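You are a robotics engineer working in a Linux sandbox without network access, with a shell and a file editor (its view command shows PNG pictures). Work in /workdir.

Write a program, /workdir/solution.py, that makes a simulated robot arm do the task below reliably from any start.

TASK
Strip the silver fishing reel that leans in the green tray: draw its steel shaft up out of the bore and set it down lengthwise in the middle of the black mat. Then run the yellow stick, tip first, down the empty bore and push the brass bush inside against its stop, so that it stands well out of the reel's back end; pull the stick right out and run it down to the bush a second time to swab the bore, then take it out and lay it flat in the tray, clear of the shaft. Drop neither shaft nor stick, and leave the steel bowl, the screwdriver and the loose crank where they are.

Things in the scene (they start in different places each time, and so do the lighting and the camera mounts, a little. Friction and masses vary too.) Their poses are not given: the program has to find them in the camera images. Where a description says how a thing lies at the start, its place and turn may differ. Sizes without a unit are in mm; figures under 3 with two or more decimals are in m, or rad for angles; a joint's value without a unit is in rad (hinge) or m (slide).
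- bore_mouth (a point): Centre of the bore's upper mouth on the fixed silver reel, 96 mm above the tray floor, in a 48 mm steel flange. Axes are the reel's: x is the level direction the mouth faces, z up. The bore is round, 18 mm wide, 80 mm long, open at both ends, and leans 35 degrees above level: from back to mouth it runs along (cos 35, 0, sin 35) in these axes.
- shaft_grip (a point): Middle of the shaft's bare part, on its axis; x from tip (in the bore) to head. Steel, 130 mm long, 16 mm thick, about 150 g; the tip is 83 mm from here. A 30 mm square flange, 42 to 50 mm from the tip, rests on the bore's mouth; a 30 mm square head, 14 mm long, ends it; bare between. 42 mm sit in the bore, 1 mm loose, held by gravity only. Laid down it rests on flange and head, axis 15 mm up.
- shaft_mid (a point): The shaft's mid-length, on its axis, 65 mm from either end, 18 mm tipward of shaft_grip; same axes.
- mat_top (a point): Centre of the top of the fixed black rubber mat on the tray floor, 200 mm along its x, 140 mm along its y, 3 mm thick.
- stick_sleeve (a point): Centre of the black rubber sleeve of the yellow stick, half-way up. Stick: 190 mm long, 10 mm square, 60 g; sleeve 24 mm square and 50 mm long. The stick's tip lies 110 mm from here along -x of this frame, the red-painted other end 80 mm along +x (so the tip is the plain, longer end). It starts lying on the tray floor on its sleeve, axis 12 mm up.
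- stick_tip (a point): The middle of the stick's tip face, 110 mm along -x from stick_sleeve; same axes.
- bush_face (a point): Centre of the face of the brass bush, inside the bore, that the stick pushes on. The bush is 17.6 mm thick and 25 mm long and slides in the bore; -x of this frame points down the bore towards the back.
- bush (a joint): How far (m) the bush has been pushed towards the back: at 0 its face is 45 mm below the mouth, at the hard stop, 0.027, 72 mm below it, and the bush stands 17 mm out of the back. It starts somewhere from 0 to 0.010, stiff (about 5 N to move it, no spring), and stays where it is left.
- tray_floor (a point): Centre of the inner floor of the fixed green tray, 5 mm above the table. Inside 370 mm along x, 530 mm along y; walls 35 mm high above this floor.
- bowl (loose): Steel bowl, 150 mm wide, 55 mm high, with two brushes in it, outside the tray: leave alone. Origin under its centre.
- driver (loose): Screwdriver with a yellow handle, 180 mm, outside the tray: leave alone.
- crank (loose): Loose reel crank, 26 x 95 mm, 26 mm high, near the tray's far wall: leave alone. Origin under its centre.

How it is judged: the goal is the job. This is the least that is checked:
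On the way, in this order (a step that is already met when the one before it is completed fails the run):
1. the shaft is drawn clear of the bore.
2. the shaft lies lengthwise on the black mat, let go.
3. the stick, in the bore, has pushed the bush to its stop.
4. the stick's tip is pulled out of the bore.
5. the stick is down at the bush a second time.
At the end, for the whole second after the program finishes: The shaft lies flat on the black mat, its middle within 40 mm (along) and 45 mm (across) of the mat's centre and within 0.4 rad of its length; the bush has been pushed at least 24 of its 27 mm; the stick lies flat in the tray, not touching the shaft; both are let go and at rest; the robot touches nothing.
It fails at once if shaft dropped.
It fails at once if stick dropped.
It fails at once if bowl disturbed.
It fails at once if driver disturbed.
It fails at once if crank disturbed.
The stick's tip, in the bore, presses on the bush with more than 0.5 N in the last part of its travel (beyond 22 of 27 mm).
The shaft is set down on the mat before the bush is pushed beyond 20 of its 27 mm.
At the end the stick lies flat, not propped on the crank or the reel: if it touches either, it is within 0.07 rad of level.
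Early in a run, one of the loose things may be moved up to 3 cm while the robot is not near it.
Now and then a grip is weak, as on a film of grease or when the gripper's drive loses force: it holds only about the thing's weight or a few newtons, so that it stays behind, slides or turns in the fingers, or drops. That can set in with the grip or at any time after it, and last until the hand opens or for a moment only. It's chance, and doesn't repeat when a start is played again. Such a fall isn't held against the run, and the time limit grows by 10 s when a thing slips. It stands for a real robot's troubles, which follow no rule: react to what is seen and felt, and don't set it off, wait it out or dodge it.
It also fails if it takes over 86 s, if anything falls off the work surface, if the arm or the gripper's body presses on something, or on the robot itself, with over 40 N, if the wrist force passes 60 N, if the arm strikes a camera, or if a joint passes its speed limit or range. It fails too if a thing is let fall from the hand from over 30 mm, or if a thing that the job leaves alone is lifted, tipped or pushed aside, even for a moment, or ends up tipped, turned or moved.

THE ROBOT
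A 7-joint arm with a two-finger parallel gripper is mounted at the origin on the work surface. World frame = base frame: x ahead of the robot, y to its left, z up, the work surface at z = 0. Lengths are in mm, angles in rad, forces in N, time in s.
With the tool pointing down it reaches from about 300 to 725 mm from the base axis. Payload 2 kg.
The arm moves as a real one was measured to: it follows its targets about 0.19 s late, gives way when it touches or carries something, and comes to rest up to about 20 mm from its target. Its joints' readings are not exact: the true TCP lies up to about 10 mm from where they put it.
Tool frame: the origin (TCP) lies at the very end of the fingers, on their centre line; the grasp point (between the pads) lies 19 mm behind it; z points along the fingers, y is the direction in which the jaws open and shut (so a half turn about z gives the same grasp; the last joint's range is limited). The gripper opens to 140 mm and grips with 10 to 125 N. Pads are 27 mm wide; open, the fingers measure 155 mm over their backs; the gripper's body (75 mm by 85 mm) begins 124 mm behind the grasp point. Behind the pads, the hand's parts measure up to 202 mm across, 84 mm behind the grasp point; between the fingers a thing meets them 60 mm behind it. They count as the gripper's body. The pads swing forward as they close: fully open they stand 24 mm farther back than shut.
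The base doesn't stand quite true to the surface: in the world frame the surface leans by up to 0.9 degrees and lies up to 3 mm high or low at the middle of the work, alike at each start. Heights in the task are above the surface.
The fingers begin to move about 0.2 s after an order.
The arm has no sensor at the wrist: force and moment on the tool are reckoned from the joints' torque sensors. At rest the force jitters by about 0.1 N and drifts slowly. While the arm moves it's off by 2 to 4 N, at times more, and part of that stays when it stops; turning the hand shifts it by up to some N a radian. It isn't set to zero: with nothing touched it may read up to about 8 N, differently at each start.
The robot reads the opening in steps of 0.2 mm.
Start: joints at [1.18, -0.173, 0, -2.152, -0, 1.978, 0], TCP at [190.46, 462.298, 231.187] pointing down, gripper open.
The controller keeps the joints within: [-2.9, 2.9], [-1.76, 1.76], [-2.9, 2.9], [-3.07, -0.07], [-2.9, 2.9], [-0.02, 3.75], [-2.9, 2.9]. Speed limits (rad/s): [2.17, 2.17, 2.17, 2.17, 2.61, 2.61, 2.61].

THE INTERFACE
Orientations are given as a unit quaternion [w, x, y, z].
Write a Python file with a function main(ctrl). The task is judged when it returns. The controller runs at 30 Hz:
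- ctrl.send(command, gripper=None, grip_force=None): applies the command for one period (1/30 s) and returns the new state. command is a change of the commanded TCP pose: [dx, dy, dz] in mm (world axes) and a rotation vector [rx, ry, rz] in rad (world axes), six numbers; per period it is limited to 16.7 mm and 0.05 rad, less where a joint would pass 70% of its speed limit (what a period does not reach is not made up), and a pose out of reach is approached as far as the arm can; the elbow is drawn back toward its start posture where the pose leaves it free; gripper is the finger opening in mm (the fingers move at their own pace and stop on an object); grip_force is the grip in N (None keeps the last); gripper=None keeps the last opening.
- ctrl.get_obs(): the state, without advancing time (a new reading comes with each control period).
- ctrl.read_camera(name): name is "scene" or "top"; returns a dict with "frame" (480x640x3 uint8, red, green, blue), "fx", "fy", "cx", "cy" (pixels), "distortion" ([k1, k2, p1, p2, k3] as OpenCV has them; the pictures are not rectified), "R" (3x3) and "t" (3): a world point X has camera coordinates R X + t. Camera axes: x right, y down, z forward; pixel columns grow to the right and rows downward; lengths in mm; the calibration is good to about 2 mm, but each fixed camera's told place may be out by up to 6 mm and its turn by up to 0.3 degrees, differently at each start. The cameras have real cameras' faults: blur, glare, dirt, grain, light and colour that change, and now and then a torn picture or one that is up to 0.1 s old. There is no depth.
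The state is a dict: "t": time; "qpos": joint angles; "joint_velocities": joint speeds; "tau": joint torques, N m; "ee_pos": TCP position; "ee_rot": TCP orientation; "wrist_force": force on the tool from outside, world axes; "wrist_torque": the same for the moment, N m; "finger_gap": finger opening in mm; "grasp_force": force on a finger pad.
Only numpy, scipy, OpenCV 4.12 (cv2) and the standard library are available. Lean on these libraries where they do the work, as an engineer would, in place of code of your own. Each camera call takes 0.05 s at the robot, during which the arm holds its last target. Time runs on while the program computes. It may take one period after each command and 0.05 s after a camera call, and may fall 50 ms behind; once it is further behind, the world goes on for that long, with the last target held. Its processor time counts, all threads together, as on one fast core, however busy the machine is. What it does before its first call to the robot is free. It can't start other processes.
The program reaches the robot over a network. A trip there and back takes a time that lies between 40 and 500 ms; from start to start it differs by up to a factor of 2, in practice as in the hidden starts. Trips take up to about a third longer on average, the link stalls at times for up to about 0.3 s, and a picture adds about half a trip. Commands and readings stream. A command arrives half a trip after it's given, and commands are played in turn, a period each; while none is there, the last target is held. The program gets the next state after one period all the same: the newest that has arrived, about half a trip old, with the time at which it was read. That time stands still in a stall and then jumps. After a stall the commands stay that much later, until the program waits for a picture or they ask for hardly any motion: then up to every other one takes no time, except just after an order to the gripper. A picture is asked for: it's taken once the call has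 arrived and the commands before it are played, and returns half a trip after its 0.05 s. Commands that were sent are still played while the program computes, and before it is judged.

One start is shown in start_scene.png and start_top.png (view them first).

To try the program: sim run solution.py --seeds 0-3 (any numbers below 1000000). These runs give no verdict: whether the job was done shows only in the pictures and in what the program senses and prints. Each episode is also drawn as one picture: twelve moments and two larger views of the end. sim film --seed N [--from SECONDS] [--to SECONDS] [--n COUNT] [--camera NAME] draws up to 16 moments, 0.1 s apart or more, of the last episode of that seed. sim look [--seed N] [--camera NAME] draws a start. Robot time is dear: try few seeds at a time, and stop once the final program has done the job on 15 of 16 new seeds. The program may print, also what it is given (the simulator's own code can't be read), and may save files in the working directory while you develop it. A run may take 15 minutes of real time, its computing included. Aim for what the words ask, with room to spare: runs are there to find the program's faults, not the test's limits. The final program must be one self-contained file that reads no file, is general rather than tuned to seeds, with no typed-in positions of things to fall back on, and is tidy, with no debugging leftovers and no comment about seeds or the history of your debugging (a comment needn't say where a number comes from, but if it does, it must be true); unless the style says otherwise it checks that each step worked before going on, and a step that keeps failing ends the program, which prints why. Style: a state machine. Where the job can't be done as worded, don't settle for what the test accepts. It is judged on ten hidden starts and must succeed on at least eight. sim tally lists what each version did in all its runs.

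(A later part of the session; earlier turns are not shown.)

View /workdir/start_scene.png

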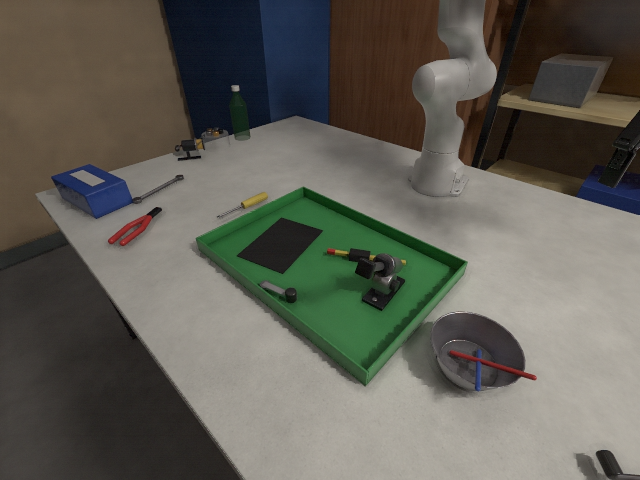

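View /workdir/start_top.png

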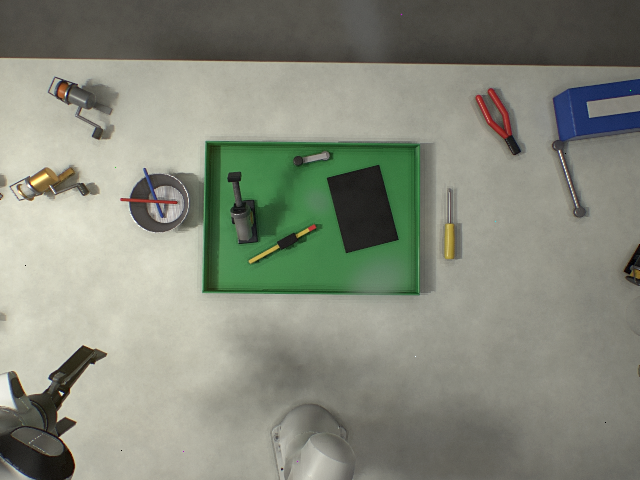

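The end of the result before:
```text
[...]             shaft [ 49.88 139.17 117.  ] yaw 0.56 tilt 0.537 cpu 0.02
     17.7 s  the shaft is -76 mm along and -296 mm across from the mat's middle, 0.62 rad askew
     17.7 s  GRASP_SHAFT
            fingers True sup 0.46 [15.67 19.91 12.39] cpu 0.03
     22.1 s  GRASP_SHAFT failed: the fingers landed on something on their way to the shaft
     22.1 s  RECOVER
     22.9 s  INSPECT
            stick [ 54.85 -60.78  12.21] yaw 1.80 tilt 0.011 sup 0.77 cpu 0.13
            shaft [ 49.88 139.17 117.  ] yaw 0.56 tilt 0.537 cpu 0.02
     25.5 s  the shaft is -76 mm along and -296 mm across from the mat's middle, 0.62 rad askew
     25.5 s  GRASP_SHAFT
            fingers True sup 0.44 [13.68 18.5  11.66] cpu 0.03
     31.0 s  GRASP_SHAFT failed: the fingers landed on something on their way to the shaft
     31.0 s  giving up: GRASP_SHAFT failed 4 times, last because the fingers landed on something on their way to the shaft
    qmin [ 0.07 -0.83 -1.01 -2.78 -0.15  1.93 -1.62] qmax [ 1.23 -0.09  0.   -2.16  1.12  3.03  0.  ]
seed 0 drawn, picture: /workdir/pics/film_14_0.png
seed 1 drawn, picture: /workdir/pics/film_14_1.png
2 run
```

```bash
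cd /workdir; python3 dev/show.py 1 0 12; cp pics/m.png pics/m2.png; cp pics/p.png pics/p2.png; python3 dev/show.py 0; cp data/run_1.pkl data/run_1a.pkl; cp data/run_0.pkl data/run_0a.pkl
```

View /workdir/pics/m2.png

View /workdir/pics/m.png

View /workdir/pics/p.png

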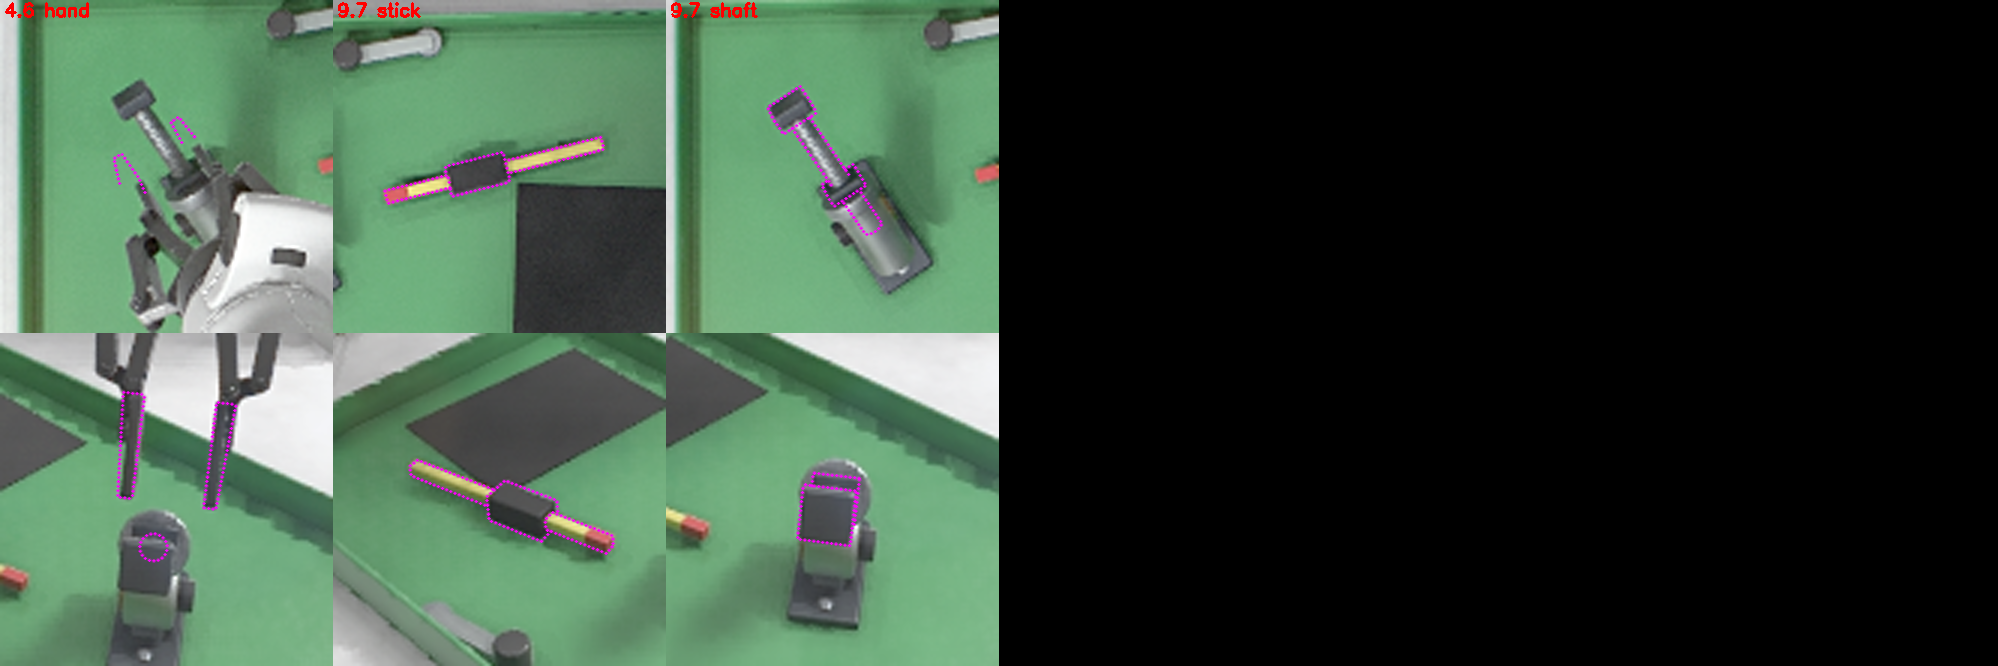

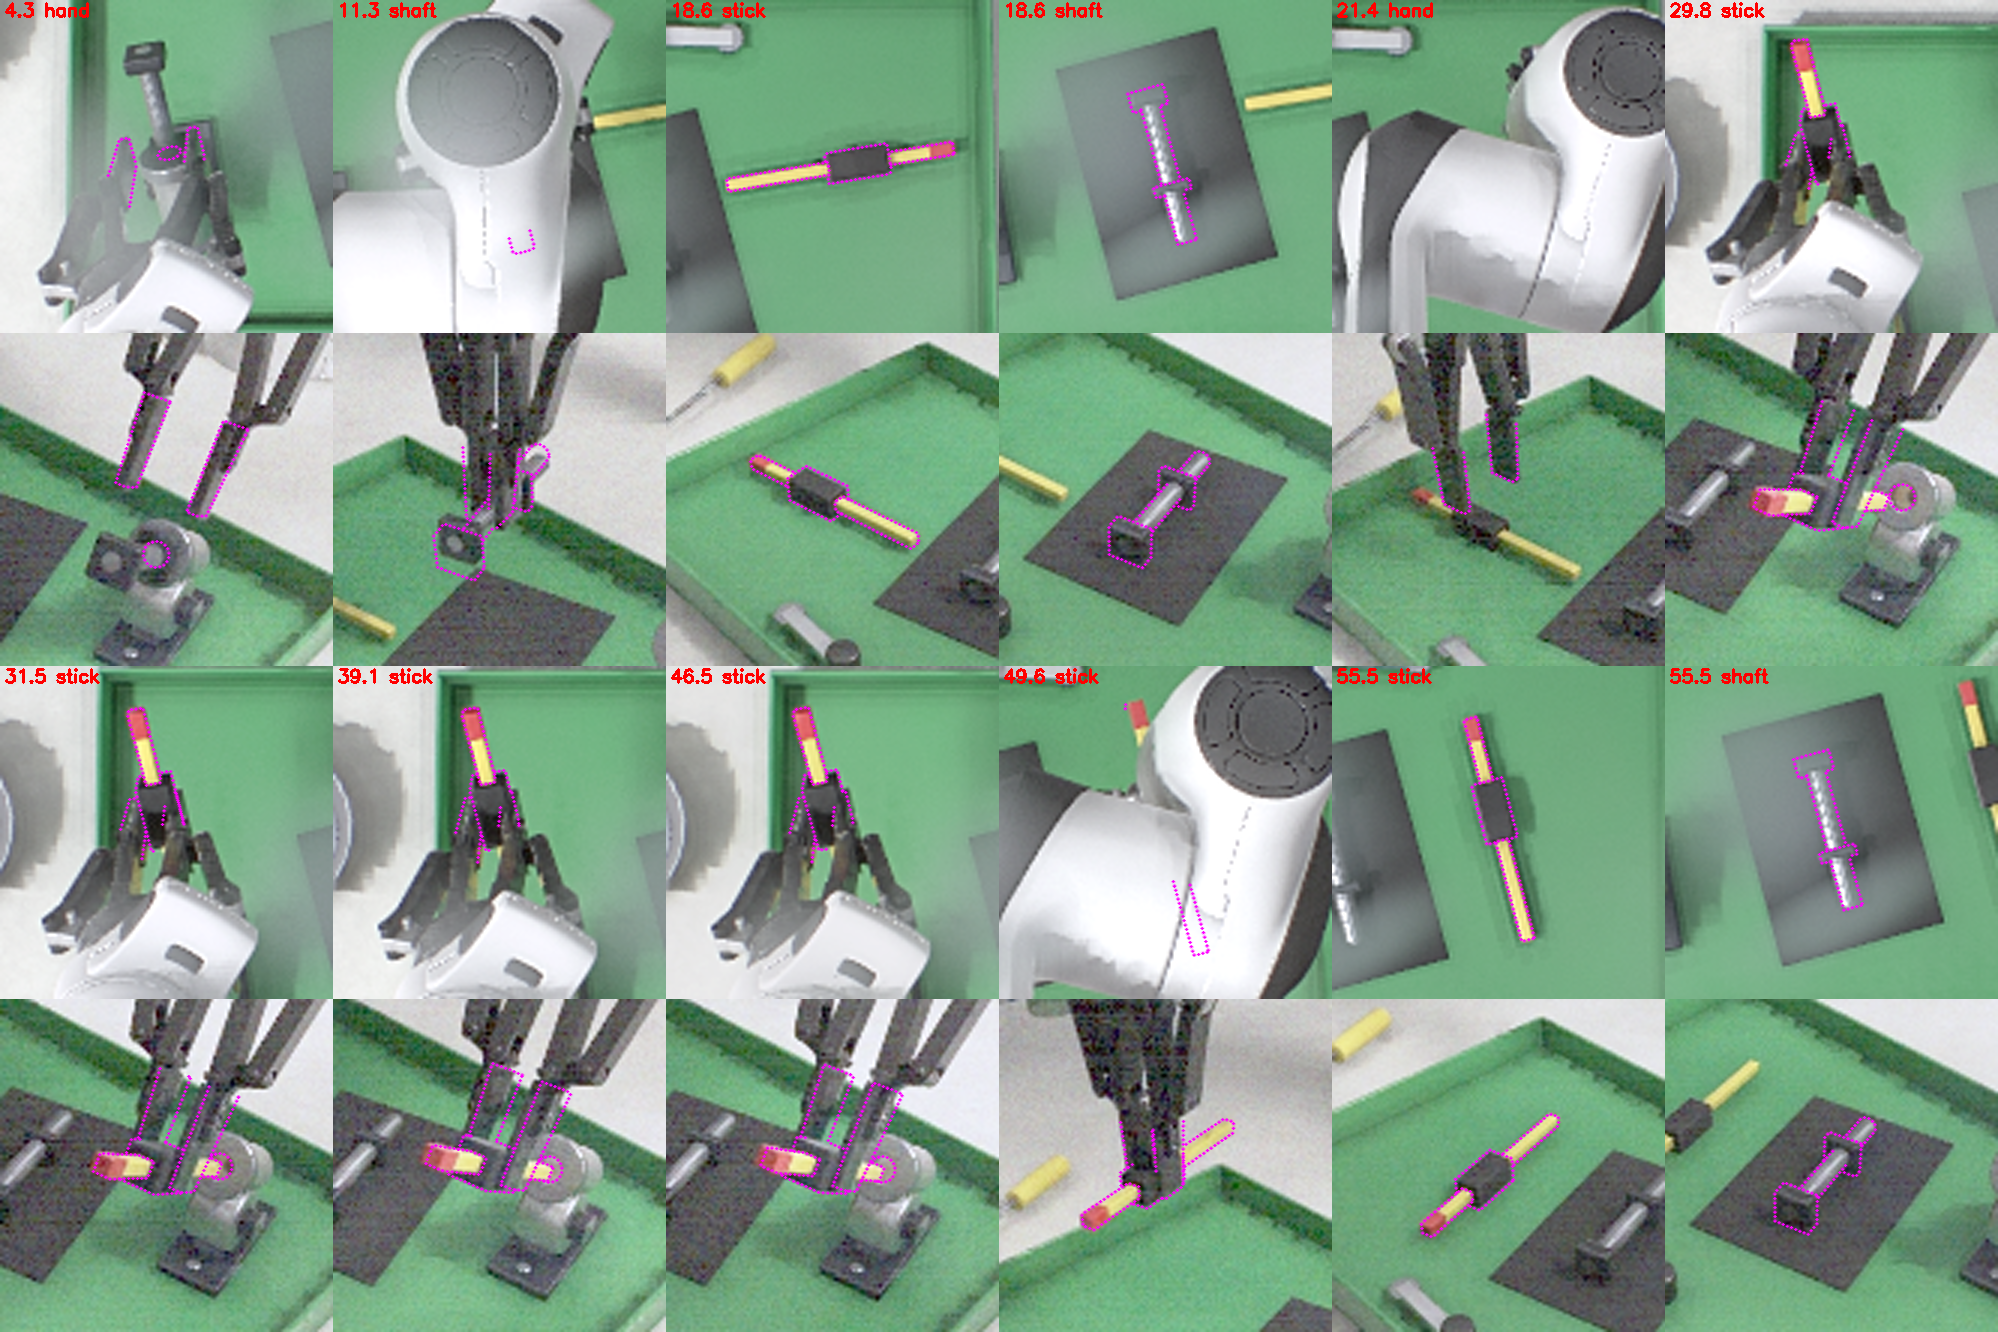

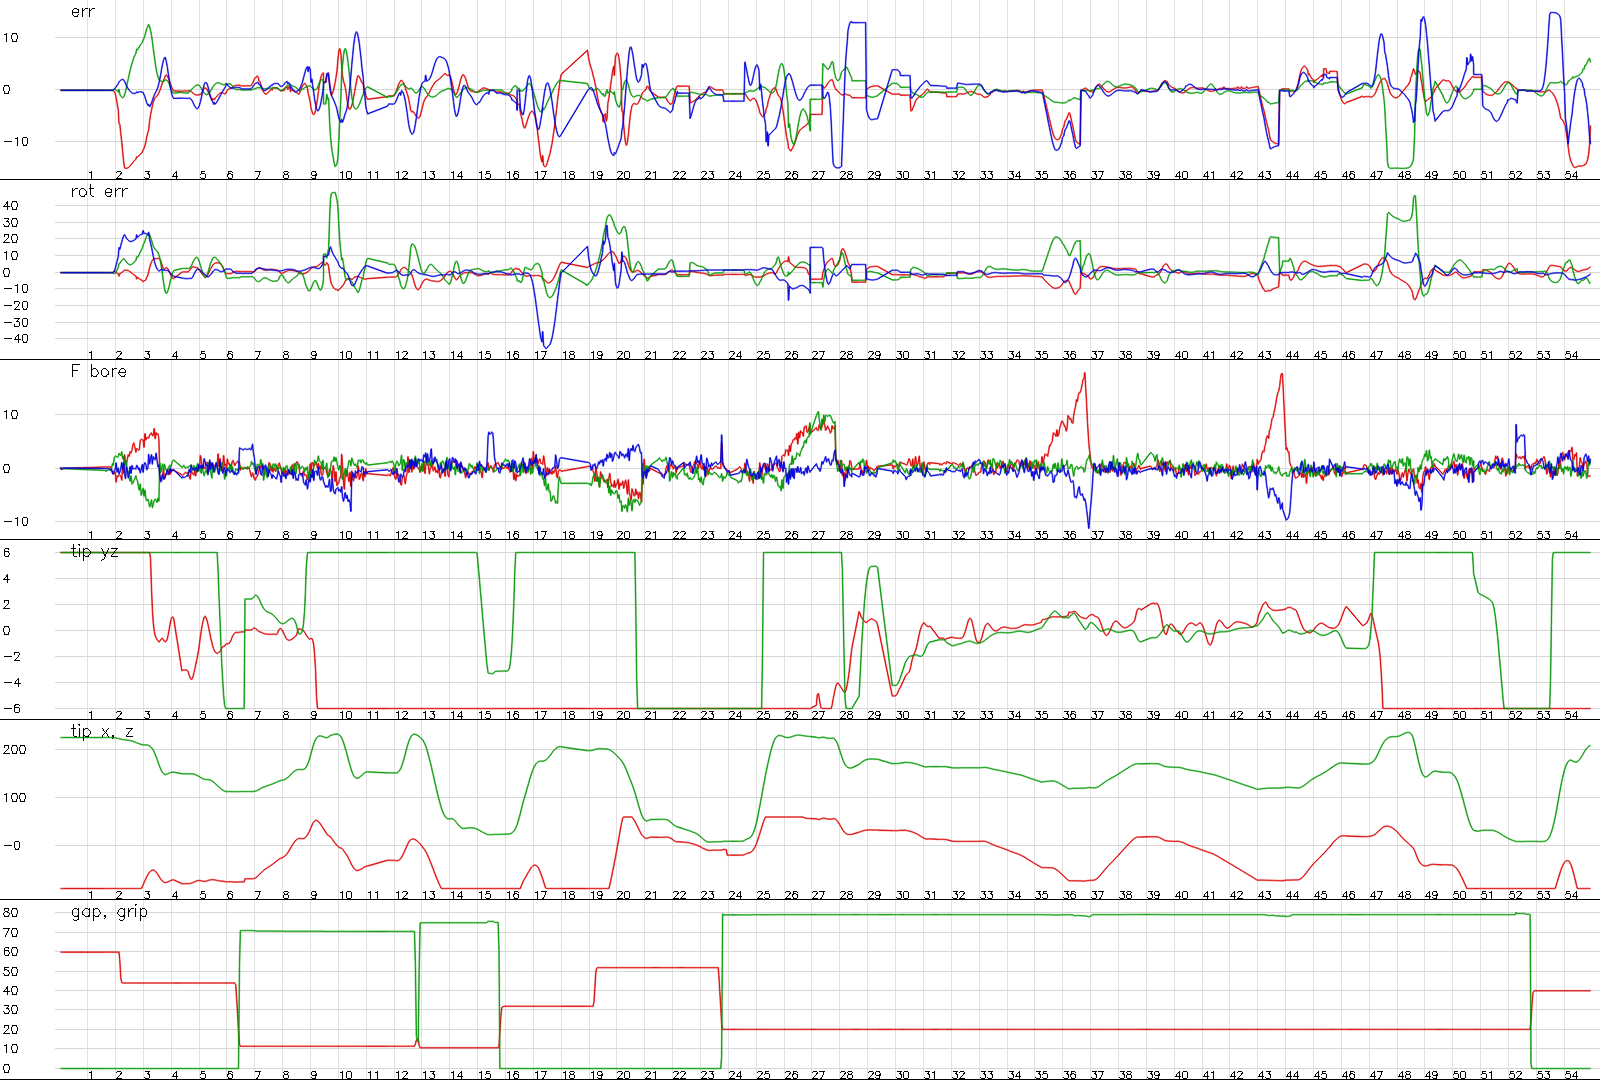

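```bash
cd /workdir; python3 - <<'E'
import sys;sys.path.insert(0,'dev');from ed import Ed
with Ed('b_vision.py') as e:
    a=e.t.index("    lines = pixels[:, None]");b=e.t.index("    before, here, after")
    e.t=e.t[:a]+'''    lines = pixels[:, None] + steps[:, None] * normals[:, None]
    slope = contrast(view, cues, lines, normals)
'''+e.t[b:]
    e.r("np.arange(-2 * reach - 1, 2 * reach + 1.1, 0.5)","np.arange(-2 * reach - 0.25, 2 * reach + 0.3, 0.5)")
    e.r("offsets = steps[1:-4] + 0.75","offsets = steps[1:-1]");e.r("(here / 0.12).clip(0)","here.clip(0)")
    e.r('''def find_edges(''','''def contrast(view, cues, pixels, normals):
    """Contrast across N outline points, each tried at M pixels; 1 is a clear edge."""
    def fall(cue, rows):
        across, along = 0.75 * normals[rows, None], normals[rows, None, ::-1] * [0.5, -0.5]
        return sum(view.at(cue, spot - across) - view.at(cue, spot + across)
                   for spot in (pixels[rows] - along, pixels[rows] + along)) / 0.24

    result = np.zeros(pixels.shape[:2])
    for cue in set(cues):
        rows = cues == cue
        if cue == "colour":
            result[rows] = norm(fall(cue, rows), axis=2)
        elif cue == "finger":  # an edge that was there at the start is not the hand's
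            result[rows] = np.minimum(fall("dark", rows), norm(fall("change", rows), axis=2))
        else:
            result[rows] = fall(cue, rows)
    return result


def outline_scores(view, parts, pose, shifts, blockers):
    """For each shift of a pose, how many of its outline's points come to lie on edges."""
    points, normals, cues = outline(view.camera, parts, pose, blockers)
    pixels = view.camera.project(carry(pose, points[:, None] + shifts))
    return np.tanh(contrast(view, cues, pixels, normals)).clip(0).sum(0)


def find_edges(''')
    e.r('''    finger = property(lambda self: self.dark)

''','')
    e.r("return (size / 0.25 - 0.2).clip(0, 1)","return (size / 0.25 - 0.2).clip(0, 1) * self.solid")
    e.d('shaft_probes','')
    e.r('''CRANK_PROBES =''','''LYING_SHAFT_PROBES = [
    ("arrived", 1, np.r_[grid(np.arange(-78, 45, 11), (-3, 3), [0]), grid((-37, 37, 43), (-11, 11), [0])]),
    ("arrived", -0.6, np.r_[grid((-72, -54, -18, 0, 18), (-15, 15), [0]), grid((-90, 54), (-4, 4), [0])])]
HELD_SHAFT_PROBES = [("changed", 1, np.r_[grid((-81, -68, -55, 22), (-4, 4), (-4, 4)),
                                          grid((-37, 35, 45), (-12, 12), (-12, 12))])]
CRANK_PROBES =''')
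    e.r("\n\n\n\nEdges","\n\nEdges")
    e.r('''def find_near(''','''def find_fingers(views, parts, guess, doubt, blockers):
    """The tool's pose from the pads' outlines, and the edge support."""
    shifts = grid(*[np.arange(-2.3 * doubt, 2.3 * doubt + 1, 2.3)] * 3)
    shifts = shifts[norm(shifts, axis=1) < 2.5 * doubt]
    scores = sum(outline_scores(view, parts, guess, shifts, blockers) for view in views)
    best = shifts[np.argmax(scores - (norm(shifts, axis=1) / doubt) ** 2)]
    return fit(views, parts, guess @ shift(*best), [2] * 3 + [0.004] * 3, blockers, (1.5, 1.0))


def find_near(''')
with Ed('d_plan.py') as e: e.r('shaft_probes("changed")','HELD_SHAFT_PROBES')
with Ed('a_geometry.py') as e:
    e.r("CRANK = [","FOREARM = [rod(-70, 384, 150, turn(y=np.pi / 2), None)]\nCRANK = [")
with Ed('c_arm.py') as e:
    e.d('kinematics','''
def joint_frames(joints):
    """LINKS holds the modified Denavit-Hartenberg a, d and sin(alpha)."""
    pose, frames = np.eye(4), []
    for (a, d, sa), c, s in zip(LINKS, np.cos(joints), np.sin(joints)):
        ca = 1 - abs(sa)
        pose = pose @ [[c, -s, 0, a], [s * ca, c * ca, -sa, -d * sa], [s * sa, c * sa, ca, d * ca], [0, 0, 0, 1]]
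        frames.append(pose)
    return np.array(frames)


def kinematics(joints):
    """Tool pose and Jacobian."""
    frames = joint_frames(joints)
    pose, axes = frames[-1] @ shift(z=TOOL_LENGTH), frames[:, :3, 2]
    return pose, np.c_[np.cross(axes, pose[:3, 3] - frames[:, :3, 3]), axes].T
''')
    e.r('''    def tare(''','''    @property
    def forearm(self):
        return FOREARM, joint_frames(self.obs["qpos"])[4]

    def tare(''')
    e.r("min(0.5, 0.1 + 1.5 * seconds)","min(0.6, 0.1 + 1.7 * seconds)");e.r("minus(goal, end), 250","minus(goal, end), 210")
    e.r("limit = max(20, norm(self.force) + 10)","limit = max(15, norm(self.force) + 10)")
    e.r('''            self.step(plus(self.goal, step))
''','''            self.step(plus(self.goal, step))
            self.zero = self.zero + 2.5 * norm(step[3:]) * self.force  # turning the hand shifts the reading
''')
with Ed('e_job.py') as e:
    e.r('shaft_probes("arrived")','LYING_SHAFT_PROBES')
    e.r("[self.arm.hand, *self.obstacles(","self.blockers(but=");
    for n in('item','THE_STICK','THE_SHAFT'): e.r(f"self.blockers(but={n})]",f"self.blockers({n})")
    e.r('''    @property
    def held_pose''','''    def blockers(self, item):
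        """What may hide a thing from the cameras."""
        return [self.arm.hand, self.arm.forearm, *self.obstacles(item)]

    @property
    def held_pose''')
    e.d('sight_fingers','''
    def sight_fingers(self, views):
        """Correct the arm's idea of where it is by where the cameras see the pads. Says if they were seen."""
        parts, pose = self.arm.hand
        doubt = 3 if self.arm.bias.any() else 9
        seen, support = find_fingers(views, parts, pose, doubt, [self.arm.forearm, *self.obstacles()])
        if support > 0.35:
            self.arm.correct(minus(seen, pose)[:3])
        return support > 0.35
''')
    e.r('''            if item is THE_SHAFT:
                for view in views:
                    view.blank("changed", *self.arm.hand, 0.3)
''','''            if item is THE_SHAFT:
                for view, solid in itertools.product(views, blockers[:2]):
                    view.blank("changed", *solid, 0.6)
''')
    e.r('''                pose, support = find_near(views, item, guess, 66, 1.8, blockers)
''','''                options = [(guess, fit(views, item.parts, guess, (2, 2, 2, 0, 0.01, 0.01), blockers)[1] + 0.05),
                           (pose, support), find_near(views, item, guess, 66, 1.8, blockers)]
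                pose, support = max(options, key=lambda option: option[1] - 0.1 * has_moved(option[0], guess))
''')
    e.r('''[(guess, fit(views, item.parts, guess, (2, 2, 2, 0, 0.01, 0.01), blockers)[1] + 0.05),
                           (pose, support), find_near''','''[(pose, support), fit(views, item.parts, guess, (2, 2, 2, 0, 0.01, 0.01), blockers),
                           find_near''')
    e.r('''            self.travel(shift(z=40) @ arc[0])
''','''            self.travel(raised(arc[0], 150))
''')
    e.r("arm.move(grasp @ shift(z=-32), 100)","arm.move(grasp @ shift(z=-40), 60)");e.r("arm.feel(down, 32, 60, 8)","arm.feel(down, 40, 50, 8)")
E
cat src/*.py > solution.py; cat > dev/replay.py <<'E'
# rerun the hand / held sightings of logged runs with the present vision code
exec(open('dev/show.py').read().split("if __name__=='__main__':\n    L=")[0]);import time
np.set_printoptions(precision=1,suppress=True,linewidth=170)
for s in sys.argv[1:]:
    L=load(s)
    for e in L['ev']:
        if 'before' not in e: continue
        st=min(L['steps'],key=lambda x:abs(x[0]['t']-e['t']+.2))
        class C: get_obs=lambda _:st[0]
        j=Job(C());j.__dict__.update(L['world']);j.poses=e['poses'];j.look=lambda *a:L['views'](e['look']);raw=j.arm.pose;t=time.process_time()
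        if e['kind']=='hand':
            first=e['first'] or s=='1a'
            if not first: j.arm.bias=minus(e['before'],raw)
            r=j.sight_fingers(j.look());print(s,round(e['t'],1),'hand',first,r,j.arm.bias[:3],'was',minus(e['hand'],raw)[:3],round(time.process_time()-t,2))
        else:
            j.arm.bias=minus(e['hand'],raw);j.held=THE_SHAFT if e['kind']=='shaft' else THE_STICK;j.hold=inv(e['before'])@e['hand'];r=j.sight_held();k=[1,1,1,100,100,100]
            print(s,round(e['t'],1),e['kind'],r,minus(j.held_pose,e['before'])*k,'was',minus(e['pose'],e['before'])*k,round(time.process_time()-t,2))
E
OMP_NUM_THREADS=1 python3 dev/replay.py 1a 0a 3a | head -22
```

```text
1a 4.6 hand True True [-10.    4.   -8.8] was [ 9.2 16.2  7.9] 0.15
1a 12.7 hand True True [-9.3  4.  -9.5] was [13.1 18.2  9.6] 0.14
1a 20.7 hand True True [ 0.7 10.6 -0.7] was [15.7 20.  12.4] 0.14
1a 29.6 hand True True [-0.4  9.5 -2.3] was [13.5 17.9 10.7] 0.15
0a 4.3 hand True True [-10.9  -5.9   0.7] was [-6.4 -4.8 -3.5] 0.15
0a 11.3 shaft True [-1.   1.9 -1.9  0.  -0.1  0.1] was [ 3.9  5.2 -3.4 -4.3 16.1  0.1] 0.31
0a 21.4 hand False True [-8.3 -2.3 -4.6] was [-7.1 -0.5 -3.2] 0.03
0a 29.8 stick True [ 3.9 -2.6  0.4 -0.4  0.3  0.5] was [ 3.9 -2.6  0.4 -0.4  0.3  0.5] 0.05
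0a 31.5 stick True [-0.7 -1.2 -0.8  0.   0.3 -0.1] was [-0.7 -1.2 -0.8  0.1  0.4 -0.2] 0.04
0a 39.1 stick True [ 0.1  0.9  0.3 -0.  -0.1  0. ] was [ 0.   0.9  0.2 -0.  -0.   0. ] 0.04
0a 46.5 stick True [ 0.1  1.   0.5 -0.1  0.1  0.2] was [ 0.1  1.   0.4 -0.1  0.1  0.2] 0.04
0a 49.6 stick True [ 0.2  2.4  2.7  0.5 -2.   0.1] was [ 0.3  2.5  2.7  0.5 -1.9  0.1] 0.04
3a 5.3 hand True True [-7.  -2.7 -7.9] was [-6.7 -2.6 -8. ] 0.14
3a 11.0 shaft True [ 0.8  0.9 -1.9 -0.2  0.4  0.3] was [0. 0. 0. 0. 0. 0.] 0.28
3a 23.8 hand False True [-9.5 -3.3 -9. ] was [-6.8 -2.  -5.5] 0.03
3a 31.5 stick True [ 1.8 -3.2 -1.1  0.3 -0.2 -0.4] was [ 1.8 -3.2 -1.1  0.2 -0.2 -0.3] 0.04
3a 32.9 stick True [-0.2 -0.5 -0.1  0.  -0.  -0.1] was [-0.2 -0.5 -0.1  0.  -0.  -0.1] 0.05
3a 38.0 stick True [ 0.  -0.9  1.1 -0.  -0.3  0.1] was [ 0.1 -0.9  1.2 -0.1 -0.3  0.1] 0.04
3a 45.3 hand False True [-7.2 -2.9 -8.3] was [-6.9 -2.8 -8.2] 0.04
3a 50.2 stick True [ 1.   0.1 -1.6  0.2  0.2 -0.3] was [ 1.   0.1 -1.6  0.2  0.2 -0.3] 0.05
3a 52.5 stick True [ 0.5 -0.8 -0.   0.   0.1 -0. ] was [ 0.5 -0.8 -0.   0.   0.1 -0. ] 0.04
3a 57.6 stick True [ 0.1 -1.7 -0.  -0.1 -1.1  0.1] was [ 0.1 -1.7 -0.  -0.1 -1.1  0.1] 0.04
```

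```bash
cd /workdir; cat > dev/rect.py <<'E'
exec(open('dev/show.py').read().split("if __name__=='__main__':\n    L=")[0])
def rect(v,H,axis,off=0):
    k=4;a,z=np.meshgrid(np.arange(-80,80,1/k),np.arange(-200,20,1/k));P=np.stack([a*0+off,a,z] if axis==1 else [a,a*0+off,z],-1)
    im=np.uint8((v.at('colour',v.camera.project(carry(H,P))).clip(0,1))**.6*255)[...,::-1].copy();g=im.copy()
    for y in range(-80,80,10): cv2.line(g,((y+80)*k,0),((y+80)*k,900),(0,0,255) if y%50==0 else (255,255,0))
    for z in range(-200,20,10): cv2.line(g,(0,(z+200)*k),(900,(z+200)*k),(0,0,255) if z%50==0 else (255,255,0))
    return cv2.addWeighted(im,.7,g,.3,0)
L=load('1a');e=L['ev'][0];H=shift(-18,-12,-16)@e['hand'];T=[rect(L['views'](e['look'])[1],H,1,5)]
_,PP=pickle.load(open('data/dyn.pkl','rb'));L=load('3a');cams=[v.camera for v in L['views'](0)]
o,d=PP[1];H=shift(*(o['ee_pos']+[-7.4,-3.6,-7.4]));H[:3,:3]=Rotation.from_quat(o['ee_rot'],scalar_first=True).as_matrix()
T.append(rect(View(cams[0],[s['frame'] for s in d['top']]),H,1))
L=load('0a');e=L['ev'][4];T.append(rect(L['views'](e['look'])[1],e['hand'],0,-30))
cv2.imwrite('pics/m.png',np.hstack(T))
E
python3 dev/rect.py
```

View /workdir/pics/m.png

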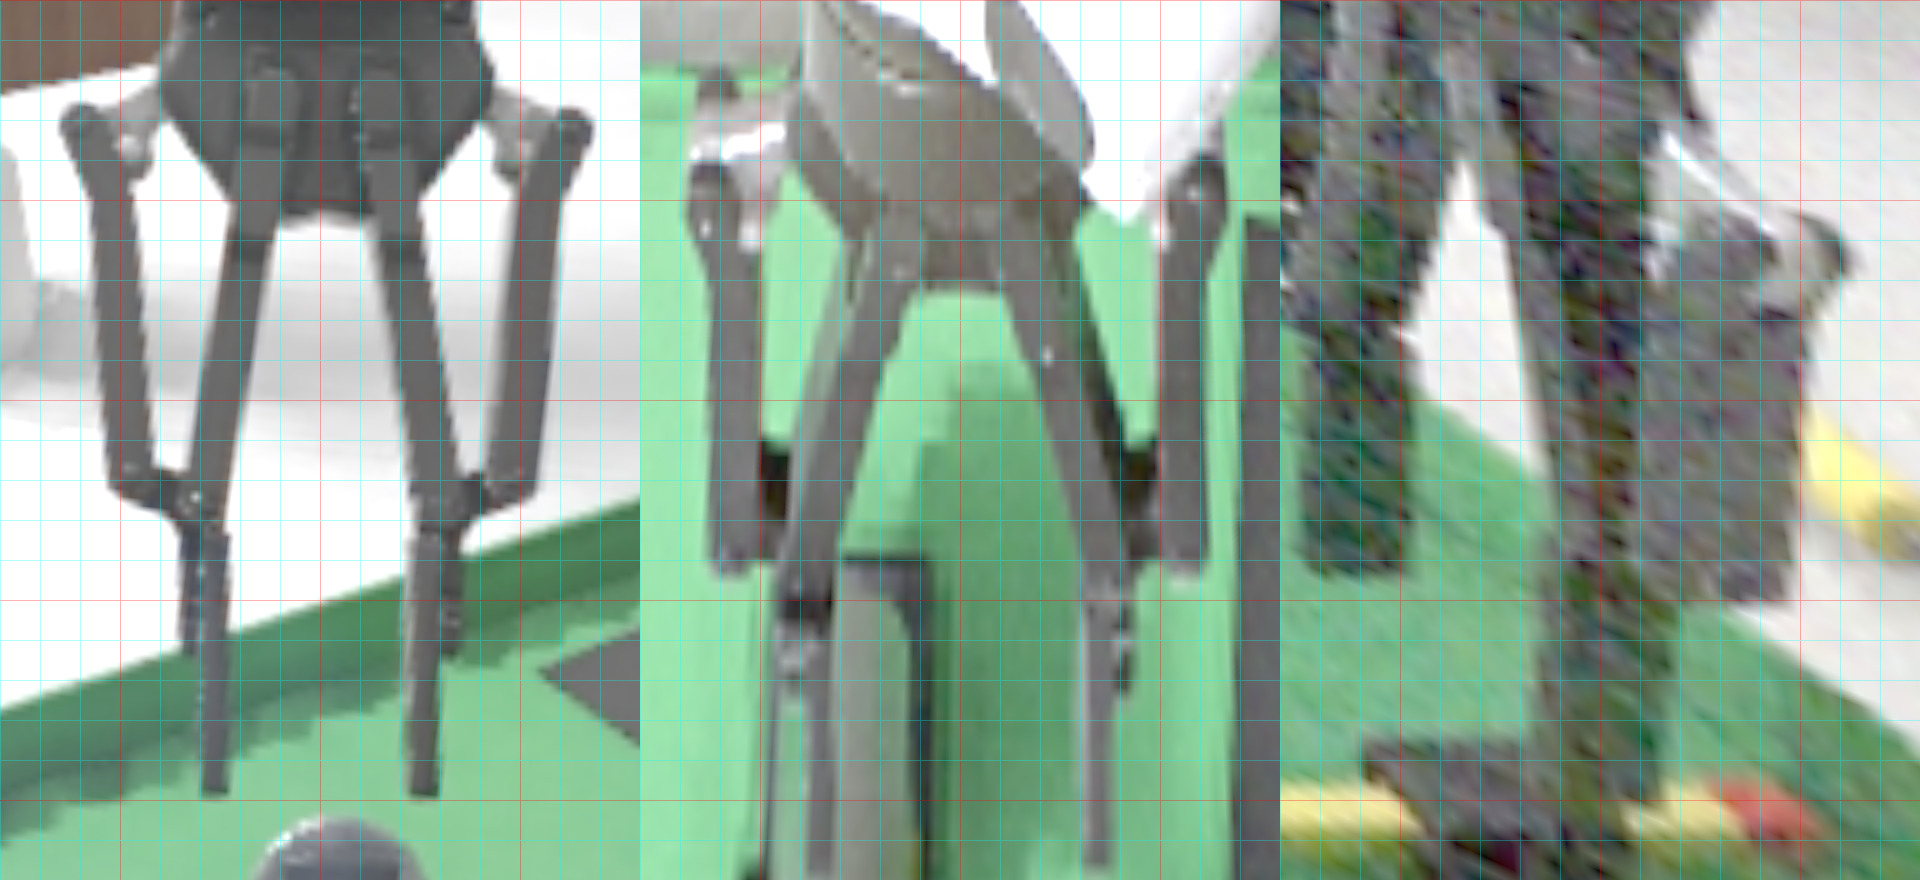

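```bash
cd /workdir; python3 - <<'E'
import sys;sys.path.insert(0,'dev');from ed import Ed
with Ed('a_geometry.py') as e:
    e.d('hand_parts','''
def hand_parts(gap):
    """The gripper in the tool frame: each finger's pad and linkage, the palm, the body and, last, the wrist."""
    half = gap / 2
    end = np.sqrt(100 ** 2 - (half - 5) ** 2) - 100  # the pads swing back as they open
    inner, outer = (half + HP[0], end - HP[1]), (half + HP[2], end - HP[3])
    links = [((half + HP[4], end), (half + HP[4], end - 66), HP[5], HP[6]),  # from, to, thickness, width
             ((half + 8, end - 35), (half + 8, end - 70), HP[7], HP[8]),
             (inner, (12.7, -172), HP[9], HP[10]),
             (inner, outer, 11, HP[11]),
             ((outer[0], outer[1] + 5), (HP[12] + half / 4, -160), HP[13], HP[14])]
    parts = []
    for (a, b, thickness, width), side in itertools.product(links, (-1, 1)):
        along = np.subtract(b, a)
        across = along[::-1] * [1, -1] / norm(along) * thickness / 2
        section = [point + sign * across for point in (a, b) for sign in (-1, 1)]
        parts.append(Part(np.array([(x, side * y, z) for x in (-width / 2, width / 2) for y, z in section]), "finger"))
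    palm = Part(np.r_[grid((-HP[15], HP[15]), (-23, 23), [-HP[16]]), grid((-HP[15], HP[15]), (-41, 41), [-175])], "finger")
    behind = turn(y=np.pi / 2)
    return parts + [palm, rod(172, 245, 80, behind, None), rod(240, 480, 150, behind, None)]
''')
    e.t+="\nHP = [6.5, 71.5, 25.5, 78, 3.5, 7, 22, 9, 18, 11, 36, 16, 50, 12, 27, 30, 145]\n"
E
cat src/*.py > solution.py; cat > dev/hfit.py <<'E'
exec(open('dev/show.py').read().split("if __name__=='__main__':\n    L=")[0])
np.set_printoptions(precision=1,suppress=True,linewidth=170)
def raw(o):
    H=shift(*o['ee_pos']);H[:3,:3]=Rotation.from_quat(o['ee_rot'],scalar_first=True).as_matrix();return H
C=[]
for s in('1a','0a','3a'):
    L=load(s);W=L['world']
    for e in [e for e in L['ev'] if e['kind']=='hand'][:3]:
        o=min(L['steps'],key=lambda x:abs(x[0]['t']-e['t']-.05))[0]
        C.append((L['views'](e['look']),raw(o),round(e['gap']),[(FOREARM,joint_frames(o['qpos'])[4]),(REEL,W['reel']),(WALLS,W['tray'])]))
_,PP=pickle.load(open('data/dyn.pkl','rb'))
for o,d in PP[1:4]: C.append(([View(v.camera,[s['frame'] for s in d[n]]) for v,n in zip(L['views'](0),CAMERAS)],raw(o),round(o['finger_gap']),[(FOREARM,joint_frames(o['qpos'])[4])]))
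hp=hand_parts.__wrapped__
for it in range(4):
    P=[find_fingers(v,hp(g),H,9,b) for v,H,g,b in C];print(np.array([np.r_[minus(p,c[1])[:3],s*10] for (p,s),c in zip(P,C)]).T)
    if it==3: break
    def sc():
        t=[];M={g:hp(g) for g in {c[2] for c in C}}
        for (vs,H,g,b),(p,_) in zip(C,P):
            for v in vs:
                pt,n,cu=outline(v.camera,M[g],p,b)
                if len(pt): t.append(contrast(v,cu,v.camera.project(carry(p,pt))[:,None],n)[:,0].clip(0,2.5))
        return np.concatenate(t).sum()
    for j in range(len(HP)):
        b=HP[j];ds=np.array([-1,-.5,0,.5,1])*(3 if j in(6,8,10,11,14,15) else 1);r=[]
        for d in ds: HP[j]=b+d;r.append(sc())
        HP[j]=float(b+ds[np.argmax(r)])
    print(HP,max(r))
T=[np.vstack([draw(v,[(hp(c[2]),p)]+[([Part(a.corners,None) for a in q]+[rod(0,.1,1)],w) for q,w in c[3]],carry(p,[0,0,-60]),55,3) for v in c[0]]) for c,(p,_) in zip(C,P)]
cv2.imwrite('pics/m.png',np.hstack([T[i] for i in(0,2,3,4,6,9)]))
E
time OMP_NUM_THREADS=1 python3 dev/hfit.py
```

View /workdir/pics/m.png

```text
[[-11.2 -10.6 -10.1 -11.1 -11.   -7.5  -9.5  -7.1  -6.7  -3.4  -6.9]
 [ -0.4   2.1   2.4  -5.5  -5.8  -4.9  -1.1  -3.2  -3.4   2.1  -1.1]
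 [ -8.   -8.4  -6.5   2.8  -7.9  -8.   -7.5  -7.9  -7.2  -4.8   7.5]
 [  5.2   5.5   5.4   4.8   4.1   4.2   2.9   4.2   4.1   2.8   4.3]]
[7.5, 70.5, 25.0, 77.0, 4.5, 7.5, 25.0, 10.0, 15.0, 10.0, 33.0, 13.0, 49.5, 11.0, 24.0, 27.0, 146.0] 6407.122715278412
[[-10.3  -9.8  -9.6  -6.8  -3.6  -7.3  -9.6  -7.   -6.6 -13.1  -7.6]
 [  0.2   2.4   2.4  -5.2   4.6  -4.9  -1.1  -3.2  -3.1  -9.5  -1.4]
 [ -8.6  -7.4  -7.6  -4.5   1.7  -8.1  -7.7  -7.8  -6.5 -13.7  -2.7]
 [  6.4   6.7   6.6   5.4   4.9   5.3   4.1   5.5   5.1   3.    5.8]]
[8.0, 69.5, 25.0, 77.0, 4.5, 6.5, 26.5, 10.5, 15.0, 9.0, 30.0, 13.0, 49.5, 11.0, 24.0, 24.0, 147.0] 6949.062371487031
[[-10.8 -10.  -10.   -6.   -7.4  -7.6  -9.7  -7.3  -6.7 -13.2 -14.8]
 [ -0.1   2.2   2.3  -4.9  -0.9  -5.1  -1.   -3.3  -3.2  -9.7  -4.8]
 [ -9.6  -8.3  -7.9  -4.   -4.2  -8.1  -7.9  -7.8  -7.  -13.9  -8.2]
 [  6.7   7.    7.    5.5   5.4   6.2   5.1   6.4   5.8   3.2   6.7]]
[8.5, 68.5, 25.0, 77.5, 4.5, 6.5, 26.5, 10.5, 15.0, 9.5, 27.0, 13.0, 49.5, 11.0, 24.0, 21.0, 148.0] 7114.219850457768
[[-10.8 -10.   -9.9  -5.7  -9.1  -7.5  -9.7  -7.2  -6.6 -10.7 -10.2]
 [ -0.1   2.3   2.4  -4.8  -3.4  -5.1  -1.1  -3.4  -3.3  -6.8  -2.7]
 [ -9.8  -8.8  -8.5  -4.6  -6.6  -8.4  -8.6  -8.   -7.  -12.   -5. ]
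 [  7.1   7.4   7.4   5.6   6.1   6.3   5.2   6.5   5.9   3.5   6.8]]

real	0m50.194s
user	0m44.843s
sys	0m2.429s
```

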